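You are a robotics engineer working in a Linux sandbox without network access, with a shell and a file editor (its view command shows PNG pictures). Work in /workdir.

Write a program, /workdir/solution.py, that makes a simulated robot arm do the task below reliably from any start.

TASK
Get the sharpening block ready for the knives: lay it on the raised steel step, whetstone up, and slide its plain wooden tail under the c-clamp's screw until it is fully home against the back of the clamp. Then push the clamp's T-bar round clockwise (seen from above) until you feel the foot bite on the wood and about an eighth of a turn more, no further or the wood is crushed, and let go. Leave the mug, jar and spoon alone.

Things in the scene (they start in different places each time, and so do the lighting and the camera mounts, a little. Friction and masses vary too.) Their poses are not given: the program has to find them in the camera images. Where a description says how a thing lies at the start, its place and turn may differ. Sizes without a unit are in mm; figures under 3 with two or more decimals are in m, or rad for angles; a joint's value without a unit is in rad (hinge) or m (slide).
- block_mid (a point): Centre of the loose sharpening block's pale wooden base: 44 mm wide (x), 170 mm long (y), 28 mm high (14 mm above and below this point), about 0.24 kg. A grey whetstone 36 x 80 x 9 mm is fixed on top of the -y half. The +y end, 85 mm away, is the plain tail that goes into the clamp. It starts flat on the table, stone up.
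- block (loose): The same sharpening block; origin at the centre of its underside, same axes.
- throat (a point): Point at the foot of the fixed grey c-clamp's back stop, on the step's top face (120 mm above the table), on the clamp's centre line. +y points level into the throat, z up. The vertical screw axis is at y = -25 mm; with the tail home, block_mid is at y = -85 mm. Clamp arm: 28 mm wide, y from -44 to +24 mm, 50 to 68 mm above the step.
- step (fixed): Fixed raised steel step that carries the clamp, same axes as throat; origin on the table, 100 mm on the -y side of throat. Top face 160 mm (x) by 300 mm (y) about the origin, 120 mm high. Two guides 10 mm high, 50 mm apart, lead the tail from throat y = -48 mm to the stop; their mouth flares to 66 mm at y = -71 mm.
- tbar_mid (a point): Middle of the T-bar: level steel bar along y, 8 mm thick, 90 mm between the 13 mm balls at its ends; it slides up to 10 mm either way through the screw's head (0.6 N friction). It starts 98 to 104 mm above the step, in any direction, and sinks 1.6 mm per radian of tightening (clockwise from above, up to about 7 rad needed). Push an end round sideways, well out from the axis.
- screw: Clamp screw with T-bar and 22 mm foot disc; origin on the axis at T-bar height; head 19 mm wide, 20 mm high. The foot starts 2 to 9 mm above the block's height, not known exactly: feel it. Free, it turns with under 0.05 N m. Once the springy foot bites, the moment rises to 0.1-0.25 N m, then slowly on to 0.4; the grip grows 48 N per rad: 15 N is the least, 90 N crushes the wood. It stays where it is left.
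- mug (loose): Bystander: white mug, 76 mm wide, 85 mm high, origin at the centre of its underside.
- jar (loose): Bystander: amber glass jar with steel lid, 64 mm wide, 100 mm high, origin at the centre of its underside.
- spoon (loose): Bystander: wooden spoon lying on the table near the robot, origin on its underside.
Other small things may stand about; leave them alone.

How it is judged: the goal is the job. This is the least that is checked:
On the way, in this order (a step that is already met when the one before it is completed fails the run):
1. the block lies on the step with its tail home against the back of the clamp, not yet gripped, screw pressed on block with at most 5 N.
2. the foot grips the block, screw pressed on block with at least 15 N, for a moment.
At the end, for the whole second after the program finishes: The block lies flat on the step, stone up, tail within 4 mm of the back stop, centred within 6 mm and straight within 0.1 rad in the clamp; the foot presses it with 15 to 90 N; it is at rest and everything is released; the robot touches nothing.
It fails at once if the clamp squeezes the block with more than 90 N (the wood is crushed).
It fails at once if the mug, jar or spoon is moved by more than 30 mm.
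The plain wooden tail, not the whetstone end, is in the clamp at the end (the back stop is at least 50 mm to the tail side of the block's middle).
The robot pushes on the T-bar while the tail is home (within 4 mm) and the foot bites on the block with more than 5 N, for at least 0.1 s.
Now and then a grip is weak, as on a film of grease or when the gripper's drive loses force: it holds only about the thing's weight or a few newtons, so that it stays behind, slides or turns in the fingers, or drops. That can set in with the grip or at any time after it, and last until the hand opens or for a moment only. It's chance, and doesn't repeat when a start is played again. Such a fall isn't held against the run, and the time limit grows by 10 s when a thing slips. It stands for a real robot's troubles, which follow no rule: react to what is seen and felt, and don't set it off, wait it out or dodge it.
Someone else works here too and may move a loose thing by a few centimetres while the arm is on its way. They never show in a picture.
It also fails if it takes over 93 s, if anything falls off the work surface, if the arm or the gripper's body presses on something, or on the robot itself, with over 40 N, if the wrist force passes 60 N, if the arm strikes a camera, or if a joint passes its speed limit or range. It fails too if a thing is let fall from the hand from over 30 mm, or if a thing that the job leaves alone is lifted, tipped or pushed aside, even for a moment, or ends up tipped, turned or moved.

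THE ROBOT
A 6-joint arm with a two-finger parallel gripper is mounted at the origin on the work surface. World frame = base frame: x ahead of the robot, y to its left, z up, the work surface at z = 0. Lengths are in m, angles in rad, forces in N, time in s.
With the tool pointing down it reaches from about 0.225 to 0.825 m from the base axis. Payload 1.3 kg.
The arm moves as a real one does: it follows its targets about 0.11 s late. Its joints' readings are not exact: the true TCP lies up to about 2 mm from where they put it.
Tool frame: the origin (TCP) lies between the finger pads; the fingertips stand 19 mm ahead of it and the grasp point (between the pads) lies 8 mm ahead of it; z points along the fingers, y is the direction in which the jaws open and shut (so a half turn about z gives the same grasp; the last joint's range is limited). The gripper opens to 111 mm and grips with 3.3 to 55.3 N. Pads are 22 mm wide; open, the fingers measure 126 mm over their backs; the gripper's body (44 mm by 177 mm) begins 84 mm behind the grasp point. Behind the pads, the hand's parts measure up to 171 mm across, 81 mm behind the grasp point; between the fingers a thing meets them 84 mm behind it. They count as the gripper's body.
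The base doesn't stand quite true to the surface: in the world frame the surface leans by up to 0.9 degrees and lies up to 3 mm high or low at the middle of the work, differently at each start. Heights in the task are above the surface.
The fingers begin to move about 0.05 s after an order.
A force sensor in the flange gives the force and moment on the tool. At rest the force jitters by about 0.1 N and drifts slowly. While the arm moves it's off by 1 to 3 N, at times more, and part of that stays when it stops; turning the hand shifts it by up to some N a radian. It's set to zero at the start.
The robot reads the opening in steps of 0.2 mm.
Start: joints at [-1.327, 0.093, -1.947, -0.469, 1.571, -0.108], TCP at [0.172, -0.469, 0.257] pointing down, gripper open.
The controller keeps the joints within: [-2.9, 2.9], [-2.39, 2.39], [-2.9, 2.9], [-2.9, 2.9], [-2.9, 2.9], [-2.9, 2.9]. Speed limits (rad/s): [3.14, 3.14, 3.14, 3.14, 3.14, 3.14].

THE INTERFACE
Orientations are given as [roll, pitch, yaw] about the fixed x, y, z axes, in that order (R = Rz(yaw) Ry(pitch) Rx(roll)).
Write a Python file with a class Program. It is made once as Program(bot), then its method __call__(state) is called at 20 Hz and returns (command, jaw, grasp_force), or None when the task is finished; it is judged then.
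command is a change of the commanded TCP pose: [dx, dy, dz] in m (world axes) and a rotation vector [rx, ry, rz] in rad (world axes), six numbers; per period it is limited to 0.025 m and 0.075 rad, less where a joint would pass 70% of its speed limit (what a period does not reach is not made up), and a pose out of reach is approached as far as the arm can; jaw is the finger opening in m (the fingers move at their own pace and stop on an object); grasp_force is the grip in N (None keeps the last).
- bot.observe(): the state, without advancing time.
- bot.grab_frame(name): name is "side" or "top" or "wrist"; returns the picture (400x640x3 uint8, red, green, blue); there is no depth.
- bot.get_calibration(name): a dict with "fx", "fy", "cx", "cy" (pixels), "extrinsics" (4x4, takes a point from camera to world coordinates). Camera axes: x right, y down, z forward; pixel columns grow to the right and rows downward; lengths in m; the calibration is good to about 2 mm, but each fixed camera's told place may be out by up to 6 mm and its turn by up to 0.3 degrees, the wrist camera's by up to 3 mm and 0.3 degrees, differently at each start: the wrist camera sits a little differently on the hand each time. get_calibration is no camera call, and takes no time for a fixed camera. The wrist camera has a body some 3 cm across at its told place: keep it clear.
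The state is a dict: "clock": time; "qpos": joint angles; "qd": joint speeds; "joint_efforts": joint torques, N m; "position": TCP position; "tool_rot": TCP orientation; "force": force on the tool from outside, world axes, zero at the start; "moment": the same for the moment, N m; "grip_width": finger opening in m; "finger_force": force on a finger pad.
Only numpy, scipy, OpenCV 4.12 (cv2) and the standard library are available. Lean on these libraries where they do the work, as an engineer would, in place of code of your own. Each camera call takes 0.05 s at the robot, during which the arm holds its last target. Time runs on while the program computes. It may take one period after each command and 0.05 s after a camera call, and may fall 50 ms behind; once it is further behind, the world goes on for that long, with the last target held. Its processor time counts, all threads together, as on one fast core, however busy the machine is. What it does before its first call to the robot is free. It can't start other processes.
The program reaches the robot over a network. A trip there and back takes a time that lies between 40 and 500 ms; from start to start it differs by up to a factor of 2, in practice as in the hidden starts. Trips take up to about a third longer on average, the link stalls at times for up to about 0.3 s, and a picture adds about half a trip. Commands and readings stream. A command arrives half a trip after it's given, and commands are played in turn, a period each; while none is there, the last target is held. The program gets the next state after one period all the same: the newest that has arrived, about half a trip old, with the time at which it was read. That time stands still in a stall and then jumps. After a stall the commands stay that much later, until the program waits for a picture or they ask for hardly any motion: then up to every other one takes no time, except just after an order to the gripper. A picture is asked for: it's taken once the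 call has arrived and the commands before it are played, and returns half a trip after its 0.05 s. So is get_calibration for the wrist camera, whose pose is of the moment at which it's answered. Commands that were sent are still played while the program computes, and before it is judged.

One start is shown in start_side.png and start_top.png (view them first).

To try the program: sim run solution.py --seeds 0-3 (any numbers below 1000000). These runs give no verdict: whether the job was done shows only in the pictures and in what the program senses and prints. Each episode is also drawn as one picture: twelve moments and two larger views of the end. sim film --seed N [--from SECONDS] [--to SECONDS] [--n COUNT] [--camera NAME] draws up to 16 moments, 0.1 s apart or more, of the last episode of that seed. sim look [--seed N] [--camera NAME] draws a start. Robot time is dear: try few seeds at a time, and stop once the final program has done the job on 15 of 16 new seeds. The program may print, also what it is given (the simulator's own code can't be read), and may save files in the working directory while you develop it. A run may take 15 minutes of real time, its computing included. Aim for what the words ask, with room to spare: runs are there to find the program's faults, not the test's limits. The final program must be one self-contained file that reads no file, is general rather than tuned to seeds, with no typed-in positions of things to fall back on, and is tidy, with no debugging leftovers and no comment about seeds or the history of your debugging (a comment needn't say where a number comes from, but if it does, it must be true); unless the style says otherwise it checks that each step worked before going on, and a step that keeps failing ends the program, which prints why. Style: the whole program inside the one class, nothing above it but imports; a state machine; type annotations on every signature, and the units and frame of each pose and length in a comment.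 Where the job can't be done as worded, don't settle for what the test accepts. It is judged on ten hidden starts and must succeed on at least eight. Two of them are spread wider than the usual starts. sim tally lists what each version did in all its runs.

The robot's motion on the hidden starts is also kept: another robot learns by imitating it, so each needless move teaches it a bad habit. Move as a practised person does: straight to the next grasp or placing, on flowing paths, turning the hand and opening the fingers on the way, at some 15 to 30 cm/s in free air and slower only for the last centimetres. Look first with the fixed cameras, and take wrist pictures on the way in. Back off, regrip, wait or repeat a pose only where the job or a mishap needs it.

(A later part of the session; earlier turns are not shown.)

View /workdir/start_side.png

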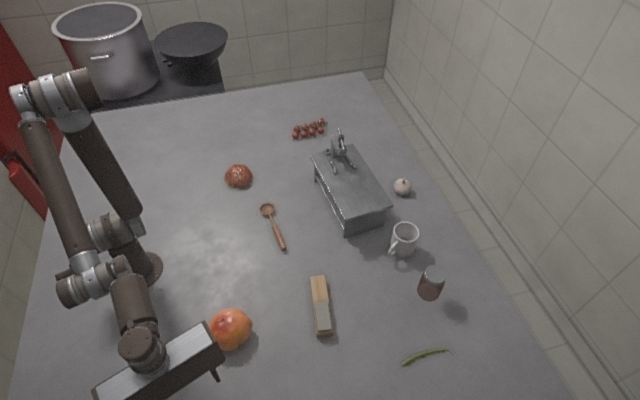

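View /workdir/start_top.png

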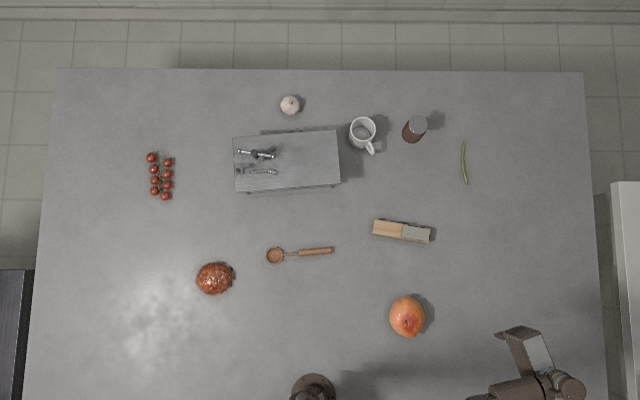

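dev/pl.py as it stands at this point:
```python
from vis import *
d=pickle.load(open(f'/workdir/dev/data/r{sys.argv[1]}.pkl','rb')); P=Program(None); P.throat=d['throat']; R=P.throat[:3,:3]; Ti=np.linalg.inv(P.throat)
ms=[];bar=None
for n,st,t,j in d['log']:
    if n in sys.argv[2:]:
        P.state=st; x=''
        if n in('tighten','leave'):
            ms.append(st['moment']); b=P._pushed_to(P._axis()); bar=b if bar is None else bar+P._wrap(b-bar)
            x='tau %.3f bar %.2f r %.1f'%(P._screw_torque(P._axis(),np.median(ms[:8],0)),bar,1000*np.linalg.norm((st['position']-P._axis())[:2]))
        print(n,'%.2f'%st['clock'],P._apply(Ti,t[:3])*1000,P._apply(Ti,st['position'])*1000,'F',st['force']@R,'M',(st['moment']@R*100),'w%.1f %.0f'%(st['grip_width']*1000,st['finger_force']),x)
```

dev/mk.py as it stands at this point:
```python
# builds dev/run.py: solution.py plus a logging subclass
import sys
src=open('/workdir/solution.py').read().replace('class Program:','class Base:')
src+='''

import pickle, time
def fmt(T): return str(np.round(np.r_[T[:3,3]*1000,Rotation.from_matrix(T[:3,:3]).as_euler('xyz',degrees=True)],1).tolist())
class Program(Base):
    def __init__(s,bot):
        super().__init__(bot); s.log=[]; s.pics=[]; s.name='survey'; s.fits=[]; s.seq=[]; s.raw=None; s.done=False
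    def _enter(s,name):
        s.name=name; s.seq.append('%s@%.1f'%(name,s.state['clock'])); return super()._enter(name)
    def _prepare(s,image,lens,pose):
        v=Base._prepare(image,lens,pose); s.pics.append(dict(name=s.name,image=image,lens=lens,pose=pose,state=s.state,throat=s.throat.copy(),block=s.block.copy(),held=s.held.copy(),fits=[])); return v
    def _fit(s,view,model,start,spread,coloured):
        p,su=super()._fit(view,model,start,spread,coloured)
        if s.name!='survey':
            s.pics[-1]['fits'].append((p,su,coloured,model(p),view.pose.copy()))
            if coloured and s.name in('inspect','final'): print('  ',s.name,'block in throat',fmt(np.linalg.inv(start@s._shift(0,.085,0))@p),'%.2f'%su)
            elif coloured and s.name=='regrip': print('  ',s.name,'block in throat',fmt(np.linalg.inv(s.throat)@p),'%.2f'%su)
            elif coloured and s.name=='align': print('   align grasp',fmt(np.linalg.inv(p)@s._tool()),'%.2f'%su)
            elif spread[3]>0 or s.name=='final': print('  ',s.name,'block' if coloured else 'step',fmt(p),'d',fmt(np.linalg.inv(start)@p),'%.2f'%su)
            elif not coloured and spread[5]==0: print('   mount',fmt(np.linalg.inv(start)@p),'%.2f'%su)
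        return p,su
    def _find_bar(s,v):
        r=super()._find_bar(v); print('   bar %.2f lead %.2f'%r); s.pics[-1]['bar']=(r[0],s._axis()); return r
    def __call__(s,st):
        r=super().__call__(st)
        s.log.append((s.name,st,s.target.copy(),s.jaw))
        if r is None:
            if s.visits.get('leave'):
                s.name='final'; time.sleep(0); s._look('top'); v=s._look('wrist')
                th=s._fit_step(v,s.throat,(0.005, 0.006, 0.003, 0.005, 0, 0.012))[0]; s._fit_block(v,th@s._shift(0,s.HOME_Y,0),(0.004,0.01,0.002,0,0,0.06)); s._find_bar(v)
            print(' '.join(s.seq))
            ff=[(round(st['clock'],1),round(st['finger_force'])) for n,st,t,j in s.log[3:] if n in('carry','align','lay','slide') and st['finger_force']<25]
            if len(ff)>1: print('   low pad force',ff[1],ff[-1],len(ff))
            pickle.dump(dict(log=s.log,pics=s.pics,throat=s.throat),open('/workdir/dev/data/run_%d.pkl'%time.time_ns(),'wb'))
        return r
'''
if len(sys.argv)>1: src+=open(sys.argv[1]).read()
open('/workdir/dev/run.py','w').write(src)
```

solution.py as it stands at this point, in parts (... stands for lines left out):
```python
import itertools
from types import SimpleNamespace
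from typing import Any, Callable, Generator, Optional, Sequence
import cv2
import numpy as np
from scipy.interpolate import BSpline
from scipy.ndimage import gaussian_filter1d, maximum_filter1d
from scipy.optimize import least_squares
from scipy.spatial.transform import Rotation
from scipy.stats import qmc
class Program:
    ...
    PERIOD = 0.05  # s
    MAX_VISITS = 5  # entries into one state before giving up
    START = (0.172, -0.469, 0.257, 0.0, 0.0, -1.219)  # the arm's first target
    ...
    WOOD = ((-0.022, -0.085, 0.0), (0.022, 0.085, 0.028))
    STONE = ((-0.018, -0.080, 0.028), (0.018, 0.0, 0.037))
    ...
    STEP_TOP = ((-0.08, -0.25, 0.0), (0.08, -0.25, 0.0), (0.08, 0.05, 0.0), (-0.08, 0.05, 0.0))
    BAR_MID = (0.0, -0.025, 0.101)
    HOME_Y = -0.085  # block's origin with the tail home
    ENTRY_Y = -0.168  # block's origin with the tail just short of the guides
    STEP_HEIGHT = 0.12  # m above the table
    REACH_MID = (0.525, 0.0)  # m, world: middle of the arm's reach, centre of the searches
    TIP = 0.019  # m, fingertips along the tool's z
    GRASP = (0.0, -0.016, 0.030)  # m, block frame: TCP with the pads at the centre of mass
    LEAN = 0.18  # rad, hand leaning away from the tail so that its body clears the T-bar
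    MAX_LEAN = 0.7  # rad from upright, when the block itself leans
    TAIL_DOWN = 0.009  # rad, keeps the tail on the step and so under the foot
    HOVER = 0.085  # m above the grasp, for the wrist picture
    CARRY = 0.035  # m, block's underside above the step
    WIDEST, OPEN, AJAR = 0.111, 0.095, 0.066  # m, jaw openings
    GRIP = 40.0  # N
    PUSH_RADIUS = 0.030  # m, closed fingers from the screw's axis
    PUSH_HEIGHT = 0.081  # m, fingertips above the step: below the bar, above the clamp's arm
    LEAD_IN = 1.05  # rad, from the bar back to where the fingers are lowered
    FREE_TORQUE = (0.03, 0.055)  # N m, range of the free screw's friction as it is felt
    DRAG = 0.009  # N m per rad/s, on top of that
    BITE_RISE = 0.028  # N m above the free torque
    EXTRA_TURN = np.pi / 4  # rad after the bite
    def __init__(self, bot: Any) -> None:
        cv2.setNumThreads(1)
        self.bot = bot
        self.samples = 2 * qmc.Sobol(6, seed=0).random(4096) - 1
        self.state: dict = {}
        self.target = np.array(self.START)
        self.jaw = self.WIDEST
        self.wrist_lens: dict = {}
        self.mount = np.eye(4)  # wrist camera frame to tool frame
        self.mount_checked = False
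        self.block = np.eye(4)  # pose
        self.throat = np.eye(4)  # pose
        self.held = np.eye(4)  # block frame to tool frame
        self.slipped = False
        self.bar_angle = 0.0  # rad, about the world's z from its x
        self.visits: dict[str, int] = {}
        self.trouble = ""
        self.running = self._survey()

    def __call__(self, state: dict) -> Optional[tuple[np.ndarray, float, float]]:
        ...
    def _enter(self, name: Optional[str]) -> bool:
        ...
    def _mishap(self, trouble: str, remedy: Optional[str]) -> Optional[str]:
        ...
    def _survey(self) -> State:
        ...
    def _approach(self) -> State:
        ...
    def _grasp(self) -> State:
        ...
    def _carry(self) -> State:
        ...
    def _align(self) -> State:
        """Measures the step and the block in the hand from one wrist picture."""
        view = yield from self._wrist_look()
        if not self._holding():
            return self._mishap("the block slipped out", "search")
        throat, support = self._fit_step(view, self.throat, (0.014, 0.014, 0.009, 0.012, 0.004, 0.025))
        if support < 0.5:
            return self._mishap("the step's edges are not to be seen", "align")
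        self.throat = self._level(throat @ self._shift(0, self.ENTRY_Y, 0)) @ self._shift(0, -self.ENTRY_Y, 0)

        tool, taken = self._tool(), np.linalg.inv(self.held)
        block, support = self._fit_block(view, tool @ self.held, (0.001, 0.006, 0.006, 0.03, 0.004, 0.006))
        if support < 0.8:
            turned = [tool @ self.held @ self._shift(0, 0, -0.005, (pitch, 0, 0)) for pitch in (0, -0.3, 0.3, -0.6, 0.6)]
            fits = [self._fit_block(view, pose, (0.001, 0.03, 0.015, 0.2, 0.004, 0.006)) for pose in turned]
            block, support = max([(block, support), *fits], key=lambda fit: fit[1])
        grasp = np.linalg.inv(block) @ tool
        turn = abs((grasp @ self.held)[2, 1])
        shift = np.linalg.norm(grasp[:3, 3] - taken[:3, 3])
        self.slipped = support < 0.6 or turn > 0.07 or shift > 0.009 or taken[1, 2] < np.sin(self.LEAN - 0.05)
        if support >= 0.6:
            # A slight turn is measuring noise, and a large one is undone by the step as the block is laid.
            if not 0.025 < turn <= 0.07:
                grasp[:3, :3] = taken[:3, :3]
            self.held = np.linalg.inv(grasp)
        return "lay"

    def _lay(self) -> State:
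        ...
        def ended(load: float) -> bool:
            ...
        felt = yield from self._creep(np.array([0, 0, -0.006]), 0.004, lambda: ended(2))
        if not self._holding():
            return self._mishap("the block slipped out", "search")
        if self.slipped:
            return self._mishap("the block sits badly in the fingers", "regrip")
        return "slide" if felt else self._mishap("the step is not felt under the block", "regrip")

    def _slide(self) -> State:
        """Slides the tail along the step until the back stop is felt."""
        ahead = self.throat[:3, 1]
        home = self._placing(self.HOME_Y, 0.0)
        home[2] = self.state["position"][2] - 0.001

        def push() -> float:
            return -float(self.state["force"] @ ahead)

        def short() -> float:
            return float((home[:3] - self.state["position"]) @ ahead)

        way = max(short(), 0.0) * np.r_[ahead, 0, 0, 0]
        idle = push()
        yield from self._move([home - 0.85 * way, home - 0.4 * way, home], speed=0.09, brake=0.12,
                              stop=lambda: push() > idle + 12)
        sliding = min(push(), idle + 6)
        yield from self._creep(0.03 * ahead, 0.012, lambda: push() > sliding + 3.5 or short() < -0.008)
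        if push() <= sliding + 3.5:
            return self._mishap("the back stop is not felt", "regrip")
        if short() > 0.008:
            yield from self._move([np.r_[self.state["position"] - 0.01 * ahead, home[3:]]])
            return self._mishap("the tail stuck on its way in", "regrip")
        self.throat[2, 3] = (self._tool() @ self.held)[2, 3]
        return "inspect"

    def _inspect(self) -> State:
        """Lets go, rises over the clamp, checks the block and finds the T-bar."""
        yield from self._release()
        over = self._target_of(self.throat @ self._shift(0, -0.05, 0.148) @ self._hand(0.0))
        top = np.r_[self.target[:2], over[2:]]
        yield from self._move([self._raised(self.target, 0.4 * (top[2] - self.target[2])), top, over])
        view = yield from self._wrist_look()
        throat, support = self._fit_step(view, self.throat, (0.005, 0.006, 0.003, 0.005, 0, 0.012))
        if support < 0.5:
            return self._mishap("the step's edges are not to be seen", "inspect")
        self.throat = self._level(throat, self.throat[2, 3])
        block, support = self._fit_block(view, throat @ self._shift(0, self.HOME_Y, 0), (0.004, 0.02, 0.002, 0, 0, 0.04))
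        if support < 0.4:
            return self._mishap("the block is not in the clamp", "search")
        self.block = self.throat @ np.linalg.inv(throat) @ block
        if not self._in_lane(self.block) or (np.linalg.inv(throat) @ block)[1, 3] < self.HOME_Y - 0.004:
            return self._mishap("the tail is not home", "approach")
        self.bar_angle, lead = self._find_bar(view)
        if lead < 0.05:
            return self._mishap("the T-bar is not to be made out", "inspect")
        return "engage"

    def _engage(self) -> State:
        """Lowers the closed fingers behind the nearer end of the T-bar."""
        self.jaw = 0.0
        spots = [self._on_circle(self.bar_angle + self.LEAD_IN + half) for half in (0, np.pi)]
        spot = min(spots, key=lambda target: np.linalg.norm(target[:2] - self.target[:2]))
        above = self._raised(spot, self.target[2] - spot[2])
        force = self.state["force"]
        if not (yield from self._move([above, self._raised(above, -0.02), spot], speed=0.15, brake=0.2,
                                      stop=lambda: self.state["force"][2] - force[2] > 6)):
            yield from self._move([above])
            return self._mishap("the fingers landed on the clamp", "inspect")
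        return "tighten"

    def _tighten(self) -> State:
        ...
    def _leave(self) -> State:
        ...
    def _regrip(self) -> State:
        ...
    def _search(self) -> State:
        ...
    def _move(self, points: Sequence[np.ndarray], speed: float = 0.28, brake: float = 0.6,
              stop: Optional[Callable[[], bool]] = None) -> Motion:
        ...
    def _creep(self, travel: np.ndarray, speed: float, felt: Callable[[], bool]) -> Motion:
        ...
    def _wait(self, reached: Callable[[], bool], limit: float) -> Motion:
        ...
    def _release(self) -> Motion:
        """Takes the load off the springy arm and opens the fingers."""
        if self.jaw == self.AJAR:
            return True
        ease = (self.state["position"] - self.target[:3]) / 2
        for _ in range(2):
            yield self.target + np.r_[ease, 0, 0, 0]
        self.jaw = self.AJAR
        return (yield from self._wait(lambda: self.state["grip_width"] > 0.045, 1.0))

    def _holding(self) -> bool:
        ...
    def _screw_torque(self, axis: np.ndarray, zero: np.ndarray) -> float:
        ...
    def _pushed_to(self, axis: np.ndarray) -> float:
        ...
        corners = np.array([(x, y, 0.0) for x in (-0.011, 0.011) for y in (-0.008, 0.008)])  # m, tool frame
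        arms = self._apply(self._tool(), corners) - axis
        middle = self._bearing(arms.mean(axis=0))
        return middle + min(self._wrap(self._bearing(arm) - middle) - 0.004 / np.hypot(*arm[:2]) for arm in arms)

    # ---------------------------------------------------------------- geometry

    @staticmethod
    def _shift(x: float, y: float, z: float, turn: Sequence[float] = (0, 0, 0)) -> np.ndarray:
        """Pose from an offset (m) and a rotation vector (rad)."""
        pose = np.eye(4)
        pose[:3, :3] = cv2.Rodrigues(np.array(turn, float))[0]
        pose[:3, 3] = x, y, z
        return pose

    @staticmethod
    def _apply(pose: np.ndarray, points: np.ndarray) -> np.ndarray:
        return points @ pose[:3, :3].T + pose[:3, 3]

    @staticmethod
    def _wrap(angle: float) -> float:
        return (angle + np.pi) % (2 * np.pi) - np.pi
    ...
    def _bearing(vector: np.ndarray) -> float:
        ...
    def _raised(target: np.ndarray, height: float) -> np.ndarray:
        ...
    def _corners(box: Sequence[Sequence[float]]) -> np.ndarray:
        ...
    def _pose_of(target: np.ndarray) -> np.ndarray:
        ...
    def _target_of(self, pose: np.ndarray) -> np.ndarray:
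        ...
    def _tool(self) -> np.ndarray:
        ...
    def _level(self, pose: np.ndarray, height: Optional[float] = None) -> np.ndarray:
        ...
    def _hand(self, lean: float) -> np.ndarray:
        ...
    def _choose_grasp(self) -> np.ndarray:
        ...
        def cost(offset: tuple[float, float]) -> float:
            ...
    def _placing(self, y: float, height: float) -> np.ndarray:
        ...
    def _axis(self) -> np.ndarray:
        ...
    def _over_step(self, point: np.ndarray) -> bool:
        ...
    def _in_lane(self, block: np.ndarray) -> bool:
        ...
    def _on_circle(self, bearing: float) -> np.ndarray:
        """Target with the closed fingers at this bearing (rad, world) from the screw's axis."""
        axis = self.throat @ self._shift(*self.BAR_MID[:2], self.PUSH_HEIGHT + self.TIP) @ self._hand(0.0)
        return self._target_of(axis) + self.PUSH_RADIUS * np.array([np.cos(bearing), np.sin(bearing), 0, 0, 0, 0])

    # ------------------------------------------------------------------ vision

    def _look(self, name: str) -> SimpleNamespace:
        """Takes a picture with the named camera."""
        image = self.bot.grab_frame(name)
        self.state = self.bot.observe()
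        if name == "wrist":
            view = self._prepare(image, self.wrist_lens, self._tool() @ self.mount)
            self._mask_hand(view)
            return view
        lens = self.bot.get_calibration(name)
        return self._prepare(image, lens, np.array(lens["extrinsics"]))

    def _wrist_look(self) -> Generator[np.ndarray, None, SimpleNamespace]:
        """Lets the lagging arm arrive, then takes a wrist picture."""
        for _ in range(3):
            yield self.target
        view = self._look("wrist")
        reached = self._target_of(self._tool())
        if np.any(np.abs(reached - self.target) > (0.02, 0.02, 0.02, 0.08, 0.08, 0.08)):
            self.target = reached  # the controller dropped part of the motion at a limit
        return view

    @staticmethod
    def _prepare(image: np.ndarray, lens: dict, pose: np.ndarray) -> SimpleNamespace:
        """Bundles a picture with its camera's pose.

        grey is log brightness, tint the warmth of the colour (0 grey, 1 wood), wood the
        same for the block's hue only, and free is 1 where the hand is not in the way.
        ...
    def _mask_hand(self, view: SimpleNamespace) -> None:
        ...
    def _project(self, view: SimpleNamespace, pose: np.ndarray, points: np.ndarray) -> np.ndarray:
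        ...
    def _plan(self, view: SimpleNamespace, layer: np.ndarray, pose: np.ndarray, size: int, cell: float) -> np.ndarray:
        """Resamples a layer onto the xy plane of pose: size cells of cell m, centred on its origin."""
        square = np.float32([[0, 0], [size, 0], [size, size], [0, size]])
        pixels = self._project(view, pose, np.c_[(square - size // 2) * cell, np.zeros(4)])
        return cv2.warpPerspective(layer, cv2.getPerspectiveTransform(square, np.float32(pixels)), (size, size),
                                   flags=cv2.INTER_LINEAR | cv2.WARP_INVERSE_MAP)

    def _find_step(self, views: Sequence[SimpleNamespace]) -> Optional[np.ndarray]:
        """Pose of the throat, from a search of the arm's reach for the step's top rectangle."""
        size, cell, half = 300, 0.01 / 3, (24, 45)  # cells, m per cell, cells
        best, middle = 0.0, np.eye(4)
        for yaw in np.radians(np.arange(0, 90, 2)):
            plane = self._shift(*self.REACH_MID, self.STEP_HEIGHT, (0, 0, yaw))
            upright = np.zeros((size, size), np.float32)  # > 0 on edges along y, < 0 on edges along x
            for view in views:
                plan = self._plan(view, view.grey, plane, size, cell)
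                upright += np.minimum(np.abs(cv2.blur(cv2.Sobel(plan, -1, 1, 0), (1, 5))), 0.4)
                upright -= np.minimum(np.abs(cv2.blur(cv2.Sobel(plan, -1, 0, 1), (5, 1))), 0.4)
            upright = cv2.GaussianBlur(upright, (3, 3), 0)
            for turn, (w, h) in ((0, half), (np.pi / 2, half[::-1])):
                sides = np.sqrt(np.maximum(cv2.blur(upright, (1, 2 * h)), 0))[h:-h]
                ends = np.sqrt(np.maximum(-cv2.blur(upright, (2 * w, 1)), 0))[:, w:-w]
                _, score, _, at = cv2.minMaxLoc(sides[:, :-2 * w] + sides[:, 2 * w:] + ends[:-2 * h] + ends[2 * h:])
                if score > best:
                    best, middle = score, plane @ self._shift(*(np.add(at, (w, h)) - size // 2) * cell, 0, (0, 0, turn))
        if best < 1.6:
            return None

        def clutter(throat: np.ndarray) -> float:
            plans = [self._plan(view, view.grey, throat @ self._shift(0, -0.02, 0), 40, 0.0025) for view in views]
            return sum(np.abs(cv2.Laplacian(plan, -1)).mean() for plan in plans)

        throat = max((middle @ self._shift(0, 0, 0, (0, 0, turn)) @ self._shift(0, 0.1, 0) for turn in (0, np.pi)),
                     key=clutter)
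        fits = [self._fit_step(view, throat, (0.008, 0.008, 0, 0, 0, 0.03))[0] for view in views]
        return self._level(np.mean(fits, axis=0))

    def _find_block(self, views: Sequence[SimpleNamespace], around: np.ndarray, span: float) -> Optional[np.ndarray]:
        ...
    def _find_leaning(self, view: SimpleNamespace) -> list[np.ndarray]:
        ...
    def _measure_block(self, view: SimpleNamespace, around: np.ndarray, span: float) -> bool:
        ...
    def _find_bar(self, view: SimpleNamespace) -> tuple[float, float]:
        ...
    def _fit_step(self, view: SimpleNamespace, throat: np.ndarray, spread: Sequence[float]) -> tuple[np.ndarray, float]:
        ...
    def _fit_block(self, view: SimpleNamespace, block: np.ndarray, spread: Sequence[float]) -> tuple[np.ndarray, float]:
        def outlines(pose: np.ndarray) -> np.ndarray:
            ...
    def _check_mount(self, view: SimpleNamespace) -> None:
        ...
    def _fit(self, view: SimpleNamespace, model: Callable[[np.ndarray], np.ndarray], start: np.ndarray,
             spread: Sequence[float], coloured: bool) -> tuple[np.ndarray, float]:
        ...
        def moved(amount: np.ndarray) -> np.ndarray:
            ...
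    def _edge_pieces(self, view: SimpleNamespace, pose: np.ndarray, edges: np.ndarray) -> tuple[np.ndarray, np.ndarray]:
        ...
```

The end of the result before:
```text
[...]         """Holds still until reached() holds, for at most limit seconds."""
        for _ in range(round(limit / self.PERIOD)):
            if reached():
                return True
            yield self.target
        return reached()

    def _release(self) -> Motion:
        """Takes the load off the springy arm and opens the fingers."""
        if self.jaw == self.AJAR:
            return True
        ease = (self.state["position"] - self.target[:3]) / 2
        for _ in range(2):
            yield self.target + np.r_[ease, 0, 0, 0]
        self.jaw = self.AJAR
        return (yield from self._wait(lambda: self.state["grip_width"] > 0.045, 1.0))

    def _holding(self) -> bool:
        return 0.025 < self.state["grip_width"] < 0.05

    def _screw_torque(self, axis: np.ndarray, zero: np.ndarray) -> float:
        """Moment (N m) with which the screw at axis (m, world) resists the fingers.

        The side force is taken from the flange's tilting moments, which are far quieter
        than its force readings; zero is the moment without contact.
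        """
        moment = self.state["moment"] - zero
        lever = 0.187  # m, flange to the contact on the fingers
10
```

```bash
cd /workdir; python3 - <<'E'
s=open('solution.py').read()
def rep(a,b):
    global s
    assert s.count(a)==1,(a,s.count(a)); s=s.replace(a,b)
def body(name,nxt,text):
    global s
    a=s.index("    def %s("%name); b=s.index(nxt,a+10); s=s[:a]+text+s[b:]
rep("qmc.Sobol(6, seed=0).random(4096) - 1","qmc.Sobol(6, scramble=False).random(4096) - 1  # trial pose changes for _fit")
rep("        self.slipped = False\n","        self.needs_regrip = False\n")
s=s.replace("self.slipped","self.needs_regrip")
rep('''        self.needs_regrip = support < 0.6 or turn > 0.07 or shift > 0.009 or taken[1, 2] < np.sin(self.LEAN - 0.05)
''','''        leans_back = taken[1, 2] > np.sin(self.LEAN - 0.05)  # as it must, to clear the T-bar
        self.needs_regrip = support < 0.6 or turn > 0.07 or shift > 0.009 or not leans_back
''')
rep('''            turned = [tool @ self.held @ self._shift(0, 0, -0.005, (pitch, 0, 0)) for pitch in (0, -0.3, 0.3, -0.6, 0.6)]
            fits = [self._fit_block(view, pose, (0.001, 0.03, 0.015, 0.2, 0.004, 0.006)) for pose in turned]
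''','''            fits = [self._fit_block(view, tool @ self.held @ self._shift(0, 0, -0.005, (pitch, 0, 0)),
                                    (0.001, 0.03, 0.015, 0.2, 0.004, 0.006)) for pitch in (0, -0.3, 0.3, -0.6, 0.6)]
''')
body("_slide","    def _engage",'''    def _slide(self) -> State:
        """Slides the tail along the step until the back stop is felt, and lets go."""
        ahead = self.throat[:3, 1]
        home = self._placing(self.HOME_Y, 0.0)
        home[2] = min(self.state["position"][2] - 0.001, self.target[2] + 0.0025)  # lightly on the step

        def push() -> float:  # N
            return -float(self.state["force"] @ ahead)

        def short() -> float:  # m left to go
            return float((home[:3] - self.state["position"]) @ ahead)

        way = max(short(), 0.0) * np.r_[ahead, 0, 0, 0]
        idle = push()
        yield from self._move([home - 0.85 * way, home - 0.4 * way, home], speed=0.09, brake=0.12,
                              stop=lambda: push() > idle + 12)
        sliding = min(push(), idle + 4)

        def stopped() -> bool:
            return push() > sliding + (3.5 if short() < 0.003 else 7)

        yield from self._creep(0.03 * ahead, 0.012, lambda: stopped() or short() < -0.008)
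        if not stopped():
            return self._mishap("the back stop is not felt", "regrip")
        if short() > 0.008:
            return self._mishap("the tail stuck on its way in", "regrip")
        yield from self._release()
        return "inspect"

    def _inspect(self) -> State:
        """Rises over the clamp, checks the block and finds the T-bar."""
        self.jaw = self.AJAR
        over = self._target_of(self.throat @ self._shift(0, -0.05, 0.148) @ self._hand(0.0))
        top = np.r_[self.target[:2], over[2:]]
        yield from self._move([self._raised(self.target, 0.4 * (top[2] - self.target[2])), top, over])
        view = yield from self._wrist_look()
        throat, support = self._fit_step(view, self.throat, (0.005, 0.006, 0.003, 0.005, 0, 0.012))
        if support < 0.5:
            return self._mishap("the step's edges are not to be seen", "inspect")
        self.throat = self._level(throat)
        home = throat @ self._shift(0, self.HOME_Y, 0)
        block, support = self._fit_block(view, home, (0.004, 0.02, 0.002, 0, 0, 0.04))
        if support < 0.4:
            return self._mishap("the block is not in the clamp", "search")
        self.block = self._level(block)
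        if not self._in_lane(self.block) or (np.linalg.inv(home) @ block)[1, 3] < -0.004:
            return self._mishap("the tail is not home", "approach")
        self.bar_angle, lead = self._find_bar(view)
        if lead < 0.05:
            return self._mishap("the T-bar is not to be made out", "inspect")
        return "engage"

''')
rep('''        if self.jaw == self.AJAR:
            return True
''','')
body("_level","    def _hand",'''    def _level(self, pose: np.ndarray) -> np.ndarray:
        """The pose without its tilt."""
        return self._shift(*pose[:3, 3], (0, 0, self._bearing(pose[:3, 1]) - np.pi / 2))

''')
body("_look","    @staticmethod\n    def _prepare",'''    def _look(self, name: str) -> SimpleNamespace:
        """Takes a picture with the named fixed camera."""
        image = self.bot.grab_frame(name)
        lens = self.bot.get_calibration(name)
        return self._prepare(image, lens, np.array(lens["extrinsics"]))

    def _wrist_look(self) -> Generator[np.ndarray, None, SimpleNamespace]:
        """Lets the lagging arm arrive and takes a wrist picture."""
        for _ in range(3):
            yield self.target
        asked = self.state["clock"]
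        image = self.bot.grab_frame("wrist")
        self.state = self.bot.observe()
        yield from self._wait(lambda: self.state["clock"] > asked + 0.12, 0.5)  # in case the link has stalled
        reached = self._target_of(self._tool())
        if np.any(np.abs(reached - self.target) > (0.025, 0.025, 0.025, 0.1, 0.1, 0.1)):
            self.target = reached  # the controller dropped part of the motion at a limit
        view = self._prepare(image, self.wrist_lens, self._tool() @ self.mount)
        self._mask_hand(view)
        return view

''')
body("_plan","    def _find_step",'''    def _plan(self, view: SimpleNamespace, layer: np.ndarray, pose: np.ndarray, size: int, cell: float,
              border: int = cv2.BORDER_CONSTANT) -> np.ndarray:
        """Resamples a layer onto the xy plane of pose: size cells of cell m, centred on its origin."""
        square = np.float32([[0, 0], [size, 0], [size, size], [0, size]])
        pixels = self._project(view, pose, np.c_[(square - size // 2) * cell, np.zeros(4)])
        return cv2.warpPerspective(layer, cv2.getPerspectiveTransform(square, np.float32(pixels)), (size, size),
                                   flags=cv2.INTER_LINEAR | cv2.WARP_INVERSE_MAP, borderMode=border)

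''')
rep("size, cell, half = 300,","size, cell, half = 340,")
rep("self._plan(view, view.grey, plane, size, cell)","self._plan(view, view.grey, plane, size, cell, cv2.BORDER_REPLICATE)")
rep("if best < 1.6:","if best < 1.4:")
open('solution.py','w').write(s)
m=open('dev/mk.py').read()
m=m.replace("time.sleep(0); s._look('top'); v=s._look('wrist')","s._look('top'); s._look('top'); im=s.bot.grab_frame('wrist'); s.state=s.bot.observe(); v=s._prepare(im,s.wrist_lens,s._tool()@s.mount); s._mask_hand(v)")
open('dev/mk.py','w').write(m)
E
sed -n '/def _screw_torque/,$p' solution.py; awk 'length>120{print FILENAME":"NR}' solution.py; python3 dev/pl.py 7 slide inspect | sed -n '32,52p'
```

```text
    def _screw_torque(self, axis: np.ndarray, zero: np.ndarray) -> float:
        """Moment (N m) with which the screw at axis (m, world) resists the fingers.

        The side force is taken from the flange's tilting moments, which are far quieter
        than its force readings; zero is the moment without contact.
        """
        moment = self.state["moment"] - zero
        lever = 0.187  # m, flange to the contact on the fingers
        force = np.array([-moment[1], moment[0]]) / lever
        arm = self.state["position"][:2] - axis[:2]
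        return float(moment[2] + arm[0] * force[1] - arm[1] * force[0])

    def _pushed_to(self, axis: np.ndarray) -> float:
        """Bearing (rad, world) of a bar about axis (m, world) that rests on the fingers."""
        corners = np.array([(x, y, 0.0) for x in (-0.011, 0.011) for y in (-0.008, 0.008)])  # m, tool frame
        arms = self._apply(self._tool(), corners) - axis
        middle = self._bearing(arms.mean(axis=0))
        return middle + min(self._wrap(self._bearing(arm) - middle) - 0.004 / np.hypot(*arm[:2]) for arm in arms)

    # ---------------------------------------------------------------- geometry

    @staticmethod
    def _shift(x: float, y: float, z: float, turn: Sequence[float] = (0, 0, 0)) -> np.ndarray:
        """Pose from an offset (m) and a rotation vector (rad)."""
        pose = np.eye(4)
        pose[:3, :3] = cv2.Rodrigues(np.array(turn, float))[0]
        pose[:3, 3] = x, y, z
        return pose

    @staticmethod
    def _apply(pose: np.ndarray, points: np.ndarray) -> np.ndarray:
        return points @ pose[:3, :3].T + pose[:3, 3]

    @staticmethod
    def _wrap(angle: float) -> float:
        return (angle + np.pi) % (2 * np.pi) - np.pi

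    @staticmethod
    def _bearing(vector: np.ndarray) -> float:
        return float(np.arctan2(vector[1], vector[0]))

    @staticmethod
    def _raised(target: np.ndarray, height: float) -> np.ndarray:
        return target + (0, 0, height, 0, 0, 0)

    @staticmethod
    def _corners(box: Sequence[Sequence[float]]) -> np.ndarray:
        return np.array(list(itertools.product(*zip(*box))))

    @staticmethod
    def _pose_of(target: np.ndarray) -> np.ndarray:
        pose = np.eye(4)
        pose[:3, :3] = Rotation.from_euler("xyz", target[3:] + (np.pi, 0, 0)).as_matrix()
        pose[:3, 3] = target[:3]
        return pose

    def _target_of(self, pose: np.ndarray) -> np.ndarray:
        """Target for a tool pose, its yaw within half a turn of the arm's bearing."""
        roll, pitch, yaw = Rotation.from_matrix(pose[:3, :3]).as_euler("xyz")
        bearing = self._bearing(pose[:3, 3])
        return np.r_[pose[:3, 3], self._wrap(roll - np.pi), pitch, bearing + self._wrap(yaw - bearing)]

    def _tool(self) -> np.ndarray:
        """The tool's pose as last read."""
        return self._pose_of(np.r_[self.state["position"], self.state["tool_rot"] - np.array([np.pi, 0, 0])])

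    def _level(self, pose: np.ndarray) -> np.ndarray:
        """The pose without its tilt."""
        return self._shift(*pose[:3, 3], (0, 0, self._bearing(pose[:3, 1]) - np.pi / 2))

    def _hand(self, lean: float) -> np.ndarray:
        """Tool orientation in the block or throat frame: jaws along x, camera on the -y side."""
        return self._pose_of(np.array([0, 0, 0, 0, lean, -np.pi / 2]))

    def _choose_grasp(self) -> np.ndarray:
        """Tool frame to block frame for a grasp at which the hand clears the step.

        Beside the step the hand stands off sideways, so that the closing fingers draw the
        block out, or takes it further from the tail.
        """
        pitch = np.arcsin(self.block[2, 1])
        usual = self._shift(*self.GRASP) @ self._hand(min(self.LEAN, self.MAX_LEAN - pitch))
        if pitch > 0.2 or self._over_step(self.block[:3, 3]):
            return usual
        body = [(x, y, -0.073) for x in (-0.022, 0.022) for y in np.linspace(-0.089, 0.089, 19)]  # m, tool frame
        to_throat = np.linalg.inv(self.throat) @ self.block
        low, high = np.min(self.STEP_TOP, axis=0)[:2], np.max(self.STEP_TOP, axis=0)[:2]

        def cost(offset: tuple[float, float]) -> float:
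            points = self._apply(to_throat @ self._shift(*offset, 0) @ usual, np.array(body))[:, :2]
            outside = np.maximum(low - points, points - high)
            gap = np.min(np.linalg.norm(np.maximum(outside, 0), axis=1) + np.minimum(outside.max(axis=1), 0))
            return 20 * max(0.014 - gap, 0) + np.hypot(*offset)

        offsets = itertools.product(np.linspace(-0.025, 0.025, 11), np.linspace(0, -0.05, 11))  # m, block frame
        return self._shift(*min(offsets, key=cost), 0) @ usual

    def _placing(self, y: float, height: float) -> np.ndarray:
        """Target that puts the held block's origin at (0, y, height), m, throat frame."""
        block = self.throat @ self._shift(0, y, height + 0.085 * self.TAIL_DOWN, (-self.TAIL_DOWN, 0, 0))
        return self._target_of(block @ np.linalg.inv(self.held))

    def _axis(self) -> np.ndarray:
        """The screw's axis at the T-bar's height, m, world frame."""
        return self._apply(self.throat, np.array(self.BAR_MID))

    def _over_step(self, point: np.ndarray) -> bool:
        """Whether a point (m, world) lies within the step's outline."""
        x, y, _ = self._apply(np.linalg.inv(self.throat), point[:3])
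        return bool(abs(x) < 0.08 and -0.25 < y < 0.05)

    def _in_lane(self, block: np.ndarray) -> bool:
        """Whether a block at this pose lies on the step, lined up with the guides."""
        local = np.linalg.inv(self.throat) @ block
        return abs(local[0, 3]) < 0.008 and abs(local[2, 3]) < 0.008 and local[1, 1] > np.cos(0.1)

    def _on_circle(self, bearing: float) -> np.ndarray:
        """Target with the closed fingers at this bearing (rad, world) from the screw's axis."""
        axis = self.throat @ self._shift(*self.BAR_MID[:2], self.PUSH_HEIGHT + self.TIP) @ self._hand(0.0)
        return self._target_of(axis) + self.PUSH_RADIUS * np.array([np.cos(bearing), np.sin(bearing), 0, 0, 0, 0])

    # ------------------------------------------------------------------ vision

    def _look(self, name: str) -> SimpleNamespace:
        """Takes a picture with the named fixed camera."""
        image = self.bot.grab_frame(name)
        lens = self.bot.get_calibration(name)
        return self._prepare(image, lens, np.array(lens["extrinsics"]))

    def _wrist_look(self) -> Generator[np.ndarray, None, SimpleNamespace]:
        """Lets the lagging arm arrive and takes a wrist picture."""
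        for _ in range(3):
            yield self.target
        asked = self.state["clock"]
        image = self.bot.grab_frame("wrist")
        self.state = self.bot.observe()
        yield from self._wait(lambda: self.state["clock"] > asked + 0.12, 0.5)  # in case the link has stalled
        reached = self._target_of(self._tool())
        if np.any(np.abs(reached - self.target) > (0.025, 0.025, 0.025, 0.1, 0.1, 0.1)):
            self.target = reached  # the controller dropped part of the motion at a limit
        view = self._prepare(image, self.wrist_lens, self._tool() @ self.mount)
        self._mask_hand(view)
        return view

    @staticmethod
    def _prepare(image: np.ndarray, lens: dict, pose: np.ndarray) -> SimpleNamespace:
        """Bundles a picture with its camera's pose.

        grey is log brightness, tint the warmth of the colour (0 grey, 1 wood), wood the
        same for the block's hue only, and free is 1 where the hand is not in the way.
        """
        colour = image.astype(np.float32)
        sparse = colour[::8, ::8].reshape(-1, 3) + 1
        light = np.median(sparse / sparse.mean(axis=1, keepdims=True), axis=0)  # most of the scene is grey
        red, green, blue = cv2.split(colour / light ** 0.5)
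        total = red + green + blue + 30
        warmth = (red - blue) / total / 0.11
        hue = cv2.blur(green - blue, (3, 3)) / np.maximum(cv2.blur(red - blue, (3, 3)), 1)
        wood = np.clip(warmth, 0, 1) * np.clip((hue - 0.32) / 0.11, 0, 1) * np.clip((0.9 - hue) / 0.15, 0, 1)
        return SimpleNamespace(pose=pose, focal=np.array([lens["fx"], lens["fy"]]),
                               centre=np.array([lens["cx"], lens["cy"]]), grey=np.log(total),
                               tint=np.clip(warmth, -0.3, 1.1), wood=wood * np.clip(3 - warmth, 0, 1),
                               free=np.ones(total.shape, np.float32))

    def _mask_hand(self, view: SimpleNamespace) -> None:
        gap = self.state["grip_width"] / 2
        boxes = [((-0.012, side * gap, -0.075), (0.012, side * (gap + 0.012), 0.021)) for side in (-1, 1)]
        for box in boxes + [((-0.022, -0.09, -0.1), (0.022, 0.09, -0.073))]:  # m, tool frame
            outline = cv2.convexHull(self._project(view, self._tool(), self._corners(box)).astype(np.int32))
            cv2.fillConvexPoly(view.free, outline, 0.0)
        view.free = cv2.erode(view.free, np.ones((5, 5)))

    def _project(self, view: SimpleNamespace, pose: np.ndarray, points: np.ndarray) -> np.ndarray:
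        """Pixels of points (m) that are given in the frame of pose."""
        seen = self._apply(np.linalg.inv(view.pose) @ pose, points)
        return seen[..., :2] / seen[..., 2:] * view.focal + view.centre

    def _plan(self, view: SimpleNamespace, layer: np.ndarray, pose: np.ndarray, size: int, cell: float,
              border: int = cv2.BORDER_CONSTANT) -> np.ndarray:
        """Resamples a layer onto the xy plane of pose: size cells of cell m, centred on its origin."""
        square = np.float32([[0, 0], [size, 0], [size, size], [0, size]])
        pixels = self._project(view, pose, np.c_[(square - size // 2) * cell, np.zeros(4)])
        return cv2.warpPerspective(layer, cv2.getPerspectiveTransform(square, np.float32(pixels)), (size, size),
                                   flags=cv2.INTER_LINEAR | cv2.WARP_INVERSE_MAP, borderMode=border)

    def _find_step(self, views: Sequence[SimpleNamespace]) -> Optional[np.ndarray]:
        """Pose of the throat, from a search of the arm's reach for the step's top rectangle."""
        size, cell, half = 340, 0.01 / 3, (24, 45)  # cells, m per cell, cells
        best, middle = 0.0, np.eye(4)
        for yaw in np.radians(np.arange(0, 90, 2)):
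            plane = self._shift(*self.REACH_MID, self.STEP_HEIGHT, (0, 0, yaw))
            upright = np.zeros((size, size), np.float32)  # > 0 on edges along y, < 0 on edges along x
            for view in views:
                plan = self._plan(view, view.grey, plane, size, cell, cv2.BORDER_REPLICATE)
                upright += np.minimum(np.abs(cv2.blur(cv2.Sobel(plan, -1, 1, 0), (1, 5))), 0.4)
                upright -= np.minimum(np.abs(cv2.blur(cv2.Sobel(plan, -1, 0, 1), (5, 1))), 0.4)
            upright = cv2.GaussianBlur(upright, (3, 3), 0)
            for turn, (w, h) in ((0, half), (np.pi / 2, half[::-1])):
                sides = np.sqrt(np.maximum(cv2.blur(upright, (1, 2 * h)), 0))[h:-h]
                ends = np.sqrt(np.maximum(-cv2.blur(upright, (2 * w, 1)), 0))[:, w:-w]
                _, score, _, at = cv2.minMaxLoc(sides[:, :-2 * w] + sides[:, 2 * w:] + ends[:-2 * h] + ends[2 * h:])
                if score > best:
                    best, middle = score, plane @ self._shift(*(np.add(at, (w, h)) - size // 2) * cell, 0, (0, 0, turn))
        if best < 1.4:
            return None

        def clutter(throat: np.ndarray) -> float:
            plans = [self._plan(view, view.grey, throat @ self._shift(0, -0.02, 0), 40, 0.0025) for view in views]
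            return sum(np.abs(cv2.Laplacian(plan, -1)).mean() for plan in plans)

        throat = max((middle @ self._shift(0, 0, 0, (0, 0, turn)) @ self._shift(0, 0.1, 0) for turn in (0, np.pi)),
                     key=clutter)
        fits = [self._fit_step(view, throat, (0.008, 0.008, 0, 0, 0, 0.03))[0] for view in views]
        return self._level(np.mean(fits, axis=0))

    def _find_block(self, views: Sequence[SimpleNamespace], around: np.ndarray, span: float) -> Optional[np.ndarray]:
        """Rough pose of a level block in a square of span m about, and at the height of, around (m, world)."""
        cell = 0.003  # m
        size, half = round(span / cell), 14  # cells; half is from the block's middle to its tail's
        woods = [view.wood * view.free for view in views]
        best, block = 0.0, np.eye(4)
        for yaw in np.radians(np.arange(0, 180, 4)):
            plane = self._shift(*around, (0, 0, yaw))
            plan = sum(self._plan(view, wood, plane @ self._shift(0, 0, 0.03), size, cell)
                       for view, wood in zip(views, woods)) / len(views)
            face, wide, rimmed, stone = (cv2.boxFilter(plan, -1, box, normalize=False)
                                         for box in ((15, 27), (25, 27), (19, 31), (9, 23)))
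            tail = face / 405 - (wide - face) / 270  # wood inside, none beside
            head = np.minimum((rimmed - stone) / 382, 0.35) - stone / 207  # a rim of wood round the stone
            for turn, scores in ((0, tail[2 * half:] + head[:-2 * half]), (np.pi, tail[:-2 * half] + head[2 * half:])):
                _, score, _, at = cv2.minMaxLoc(scores)
                if score > best:
                    best, block = score, plane @ self._shift(*(np.add(at, (0, half)) - size // 2) * cell, 0, (0, 0, turn))
        if best < 0.45:
            return None
        # The stone is as grey as the table, so the outline decides on which side of the tail it lies.
        return max((block, block @ self._shift(0, 0.085, 0, (0, 0, np.pi))),
                   key=lambda pose: sum(self._fit_block(view, pose, (0.008, 0.008, 0, 0, 0, 0.08))[1] for view in views))

    def _find_leaning(self, view: SimpleNamespace) -> list[np.ndarray]:
        """Likeliest poses of a fallen block that stands on its stone end and leans on the step."""
        rims = [(x, -0.25, 0.0) for x in np.linspace(-0.08, 0.08, 21)]  # x, y (m) and inward turn, throat frame
        rims += [(side * 0.08, y, side * np.pi / 2) for side in (-1, 1) for y in np.linspace(-0.25, -0.05, 26)]
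        places = np.array([self.throat @ self._shift(x, y, -self.STEP_HEIGHT, (0, 0, turn + skew))
                           for x, y, turn in rims for skew in np.linspace(-0.6, 0.6, 9)])
        tilts = np.array([self._shift(0, -min(self.STEP_HEIGHT / np.sin(pitch), 0.17) * np.cos(pitch), 0, (pitch, 0, 0))
                          @ self._shift(0, 0.085, 0) for pitch in np.arange(0.35, 1.4, 0.1)])
        poses = (places[:, None] @ tilts).reshape(-1, 4, 4)
        # m, block frame: points on the bare tail, and on the stone and beside the tail
        wood = [(x, y, 0.028) for x in (-0.017, 0, 0.017) for y in (0.01, 0.03, 0.055, 0.078)]
        other = [(x, y, 0.037) for x in (-0.012, 0.012) for y in (-0.07, -0.04, -0.008)]
        other += [(x, y, 0.028) for x in (-0.036, 0.036) for y in (0.02, 0.07)] + [(0, 0.1, 0.028), (0, 0.11, 0.028)]
        points = np.einsum("nij,kj->nki", poses[:, :3, :3], wood + other) + poses[:, None, :3, 3]
        seen = cv2.remap(cv2.blur(view.wood * view.free, (5, 5)), np.float32(self._project(view, np.eye(4), points)),
                         None, cv2.INTER_LINEAR)
        scores = seen[:, :len(wood)].mean(axis=1) - seen[:, len(wood):].mean(axis=1)
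        return [poses[i] for i in np.argsort(-scores)[:4] if scores[i] > 0.5]

    def _measure_block(self, view: SimpleNamespace, around: np.ndarray, span: float) -> bool:
        """Sets the block's pose from a picture, searching a square of span m about around (xy, m, world)."""
        fits = [(self.block, 0.0)]
        for on_step in (False, True):
            height = self.throat[2, 3] - (0.0 if on_step else self.STEP_HEIGHT)
            block = self._find_block([view], np.r_[around, height], span)
            if block is not None and self._over_step(block[:3, 3]) == on_step:
                block, support = self._fit_block(view, block, (0.005, 0.006, 0.009, 0.015, 0.01, 0.04))
                fits.append((self._level(block), support))
                if support > 0.75:
                    break
        else:
            fits += [self._fit_block(view, block, (0.008, 0.012, 0.012, 0.08, 0.15, 0.12)) for block in self._find_leaning(view)]
        block, support = max(fits, key=lambda fit: fit[1])
        if support >= 0.6:
            self.block = block
        return support >= 0.6

    def _find_bar(self, view: SimpleNamespace) -> tuple[float, float]:
        """Bearing (rad, world) of the T-bar and its lead over any other direction."""
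        size, cell = 140, 0.001  # cells, m per cell
        x, y = np.meshgrid(*[np.arange(size) - size // 2] * 2)  # mm, bar along x
        rod = (np.abs(y) <= 5) & (np.abs(x) > 13) & (np.abs(x) < 40)
        flank = (np.abs(y) >= 8) & (np.abs(y) <= 13) & (np.abs(x) > 18) & (np.abs(x) < 36)
        bearings, scores = np.radians(np.arange(0, 180, 3)), []
        for bearing in bearings:
            plane = self._shift(*self._axis(), (0, 0, bearing))
            plan, free = (self._plan(view, layer, plane, size, cell) for layer in (view.grey, view.free))
            along = np.tanh(np.abs(cv2.Sobel(plan, -1, 0, 1))) - np.tanh(np.abs(cv2.Sobel(plan, -1, 1, 0)))
            inside, outside = (np.sum(along[part] * free[part]) / (free[part].sum() + 20) for part in (rod, flank))
            scores.append(inside - max(outside, 0))
        best = np.argmax(scores)
        others = np.abs(np.sin(bearings - bearings[best])) > 0.3
        return bearings[best], scores[best] - np.array(scores)[others].max()

    def _fit_step(self, view: SimpleNamespace, throat: np.ndarray, spread: Sequence[float]) -> tuple[np.ndarray, float]:
        corners = np.add(self.STEP_TOP, (0, 0.1, 0))  # m, from the middle of the top face
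        corners -= 0.0008 * np.sign(corners)  # the face ends at a small bevel
        edges = np.stack([corners, np.roll(corners, 1, axis=0)], axis=1)
        middle, support = self._fit(view, lambda pose: edges, throat @ self._shift(0, -0.1, 0), spread, coloured=False)
        return middle @ self._shift(0, 0.1, 0), support

    def _fit_block(self, view: SimpleNamespace, block: np.ndarray, spread: Sequence[float]) -> tuple[np.ndarray, float]:
        def outlines(pose: np.ndarray) -> np.ndarray:
            edges = []
            for box, clockwise in ((self.WOOD, False), (self.STONE, True)):
                corners = self._corners(box)
                pixels = np.float32(self._project(view, pose, corners))
                ring = corners[cv2.convexHull(pixels, clockwise=clockwise, returnPoints=False).ravel()]
                edges.append(np.stack([ring, np.roll(ring, -1, axis=0)], axis=1))
            return np.concatenate(edges)

        return self._fit(view, outlines, block, spread, coloured=True)

    def _check_mount(self, view: SimpleNamespace) -> None:
        """Corrects the wrist camera's place on the hand from the open fingers' outline."""
        gap = self.state["grip_width"] / 2
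        edges = []
        for side in (-1, 1):  # m, tool frame: each finger's back and tip, on the camera's side
            tip = (0.011, side * (gap + 0.0071), self.TIP)
            edges += [(tip, (0.011, side * (gap + 0.0112), -0.046))] + [(tip, (0.011, side * (gap + 0.003), self.TIP))] * 3
        bare = SimpleNamespace(**{**vars(view), "free": np.ones_like(view.free)})
        tool = self._tool()
        seen, support = self._fit(bare, lambda pose: np.array(edges), tool, (0.004, 0.004, 0.003, 0, 0, 0), coloured=False)
        if support > 0.7:
            self.mount = np.linalg.inv(seen) @ view.pose
            view.pose = tool @ self.mount
            self._mask_hand(view)
            self.mount_checked = True

    def _fit(self, view: SimpleNamespace, model: Callable[[np.ndarray], np.ndarray], start: np.ndarray,
             spread: Sequence[float], coloured: bool) -> tuple[np.ndarray, float]:
        """Fits a model's straight edges to a picture.

        model gives the edges' end points (m, own frame) at a pose; spread is how far the pose
        may lie from start (m and rad, own frame). Coloured edges have wood on a known side,
        the others are any change in brightness. Returns the pose and the share of the
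        visible edges that the picture bears out.
        """
        spread = np.array(spread)
        change = np.zeros(6)  # in units of spread

        def moved(amount: np.ndarray) -> np.ndarray:
            return start @ self._shift(*(amount * spread)[:3], (amount * spread)[3:])

        support = 0.0
        for scale in (1.0, 0.4, 0.15, 0.0, 0.0):
            pose = moved(change)
            points, normals = self._edge_pieces(view, pose, model(pose))
            if len(points) < 6:
                return start, 0.0
            pixels = self._project(view, pose, points)
            slopes = np.stack([np.sum((self._project(view, moved(change + 0.01 * unit), points[:, 2]) - pixels[:, 2])
                                      * normals, axis=1) / 0.01 for unit in np.eye(6)], axis=1)
            reach = int(min(scale * np.abs(slopes).sum(axis=1).max(), 70)) + 4
            offsets = np.arange(-reach, reach + 1)
            probe = np.float32(pixels[:, :, None] + offsets[:, None] * normals[:, None, None]).reshape(-1, len(offsets), 2)
            layer, free = (cv2.remap(source, probe, None, cv2.INTER_LINEAR).reshape(len(points), 5, -1)
                           for source in (view.tint if coloured else view.grey, view.free))
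            rise = gaussian_filter1d(layer.mean(axis=1), 0.8, axis=1, order=1)
            strength = np.tanh(np.maximum(rise, 0) / 0.2 if coloured else np.abs(rise) / 0.08) * free.min(axis=1)
            if scale:
                trials = self.samples * scale
                cells = np.clip(np.rint(trials @ slopes.T).astype(int) + reach, 0, 2 * reach)
                wide = gaussian_filter1d(maximum_filter1d(strength, 1 + 2 * (reach // 12), axis=1), 0.7, axis=1)
                scores = wide[np.arange(len(points)), cells].mean(axis=1) - 0.01 * np.sum((change + trials) ** 2, axis=1)
                change = change + trials[np.argmax(scores)] * (spread > 0)
                continue
            peak = np.argmax(strength * np.exp(-(offsets / 4) ** 2), axis=1)
            near = (np.abs(np.arange(len(offsets)) - peak[:, None]) <= 1) * rise ** 4 + 1e-20
            found, weight = near @ offsets / near.sum(axis=1), strength[np.arange(len(points)), peak]
            # arcsinh tames stray edges; the second part holds the pose near its start
            step = least_squares(lambda d: np.r_[weight * np.arcsinh(2 * (slopes @ d - found)) / 2, change + d],
                                 np.zeros(6), method="lm", max_nfev=100).x
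            change = change + step
            support = float(np.mean((np.abs(slopes @ step - found) < 1.5) & (weight > 0.2)))
        return (moved(change), support) if np.abs(change).max() < 4 else (start, 0.0)

    def _edge_pieces(self, view: SimpleNamespace, pose: np.ndarray, edges: np.ndarray) -> tuple[np.ndarray, np.ndarray]:
        """Cuts edges into short visible pieces: five points (m, own frame) and a picture normal each."""
        points, normals = [], []
        for ends in edges:
            run = np.diff(self._project(view, pose, ends), axis=0)[0]
            length = np.linalg.norm(run) + 1e-9
            count = int(np.clip(length / 10, 1, 30))
            points.append(np.linspace(*ends, 5 * count + 2)[1:-1].reshape(count, 5, 3))
            normals += [np.array([-run[1], run[0]]) / length] * count
        points = np.concatenate(points)
        visible = cv2.remap(view.free, np.float32(self._project(view, pose, points)), None, cv2.INTER_LINEAR).min(axis=1) > 0.5
        return points[visible], np.array(normals)[visible]
solution.py:648
solution.py:653
solution.py:686
solution.py:734
solution.py:737
solution.py:770
solution.py:779
solution.py:802
slide 13.30 [  0.6 -98.5  30.5] [   1.  -105.4   32. ] F [ 0.8 -3.5  7.8] M [-1.4 21.   1.5] w43.8 40 
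slide 13.36 [  0.6 -97.9  30.5] [   1.  -104.    32.1] F [ 0.4 -3.5  7.7] M [-1.4 21.6  2.1] w43.8 40 
slide 13.40 [  0.6 -97.3  30.5] [   1.  -103.3   32. ] F [ 0.  -3.2  8.2] M [-3.6 26.5  4.5] w43.8 40 
slide 13.45 [  0.6 -96.7  30.5] [   1.  -103.3   32.1] F [-0.4 -4.3  8.8] M [-1.5 40.3  5.6] w43.8 40 
slide 13.51 [  0.6 -96.1  30.5] [   1.  -103.3   32. ] F [-1.  -4.5  9.2] M [-3.8 53.5  9. ] w43.8 40 
slide 13.55 [  0.6 -95.5  30.5] [   1.  -103.2   32.1] F [-1.4 -5.   9.4] M [-4.6 62.  10. ] w43.8 40 
slide 13.61 [  0.6 -94.9  30.5] [   1.1 -103.2   32.1] F [-0.9 -4.9  9. ] M [-1.8 54.6 10.7] w43.8 40 
slide 13.66 [  0.6 -94.3  30.5] [   1.2 -103.2   32.1] F [-1.1 -5.4  9.3] M [-2.1 51.9  8.4] w43.8 40 
slide 13.71 [  0.6 -93.7  30.5] [   1.4 -103.1   32.1] F [-1.  -5.5  9.2] M [-3.8 49.9  7.9] w43.8 40 
slide 13.76 [  0.6 -93.1  30.5] [   1.5 -103.1   32.1] F [-0.7 -5.9  9.2] M [-7.1 47.1  9.1] w43.8 40 
slide 13.80 [  0.6 -92.5  30.5] [   1.6 -103.1   32.1] F [-0.9 -5.7  9.8] M [-14.1  53.    6.7] w43.8 40 
slide 13.86 [  0.6 -91.9  30.5] [   1.7 -103.1   32.1] F [-1.3 -6.4  9.7] M [-19.6  59.5   9.3] w43.8 40 
slide 13.90 [  0.6 -91.3  30.5] [   1.7 -103.1   32.1] F [-1.9 -6.7 10.1] M [-30.   68.3  10.5] w43.8 40 
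inspect 13.95 [  1.2 -97.2  31.3] [   1.8 -103.    32.1] F [-2.1 -7.3 10.2] M [-33.8  74.4  11.4] w43.8 40 
inspect 14.01 [   1.8 -103.    32.1] [   1.8 -103.    32. ] F [-2.3 -7.6 10.6] M [-44.9  82.5  14.4] w43.8 40 
inspect 14.06 [   1.8 -103.    32.1] [   1.9 -103.    32. ] F [-3.1 -8.2 12.1] M [-52.5 101.8  19.7] w43.8 40 
inspect 14.10 [   1.8 -103.    32.1] [   1.8 -103.    32. ] F [-3.  -8.4 11.2] M [-58.2  99.9  21.9] w43.8 40 
inspect 14.16 [   1.8 -103.    32.1] [   1.9 -103.    32. ] F [-3.5 -8.8 11.3] M [-65.9 104.7  23. ] w43.8 40 
inspect 14.20 [   1.8 -103.    32.1] [   1.9 -103.    32. ] F [-3.8 -9.5 11.8] M [-73.4 113.1  26.2] w43.8 40 
inspect 14.26 [   1.8 -103.    32.1] [   2. -103.   32.] F [-3.8 -9.1 11.6] M [-70.2 110.2  23. ] w43.8 40 
inspect 14.30 [   1.8 -103.    32.1] [   2.1 -103.    32. ] F [-2.9 -6.7 10.2] M [-41.2  91.6  11.9] w43.8 40
```

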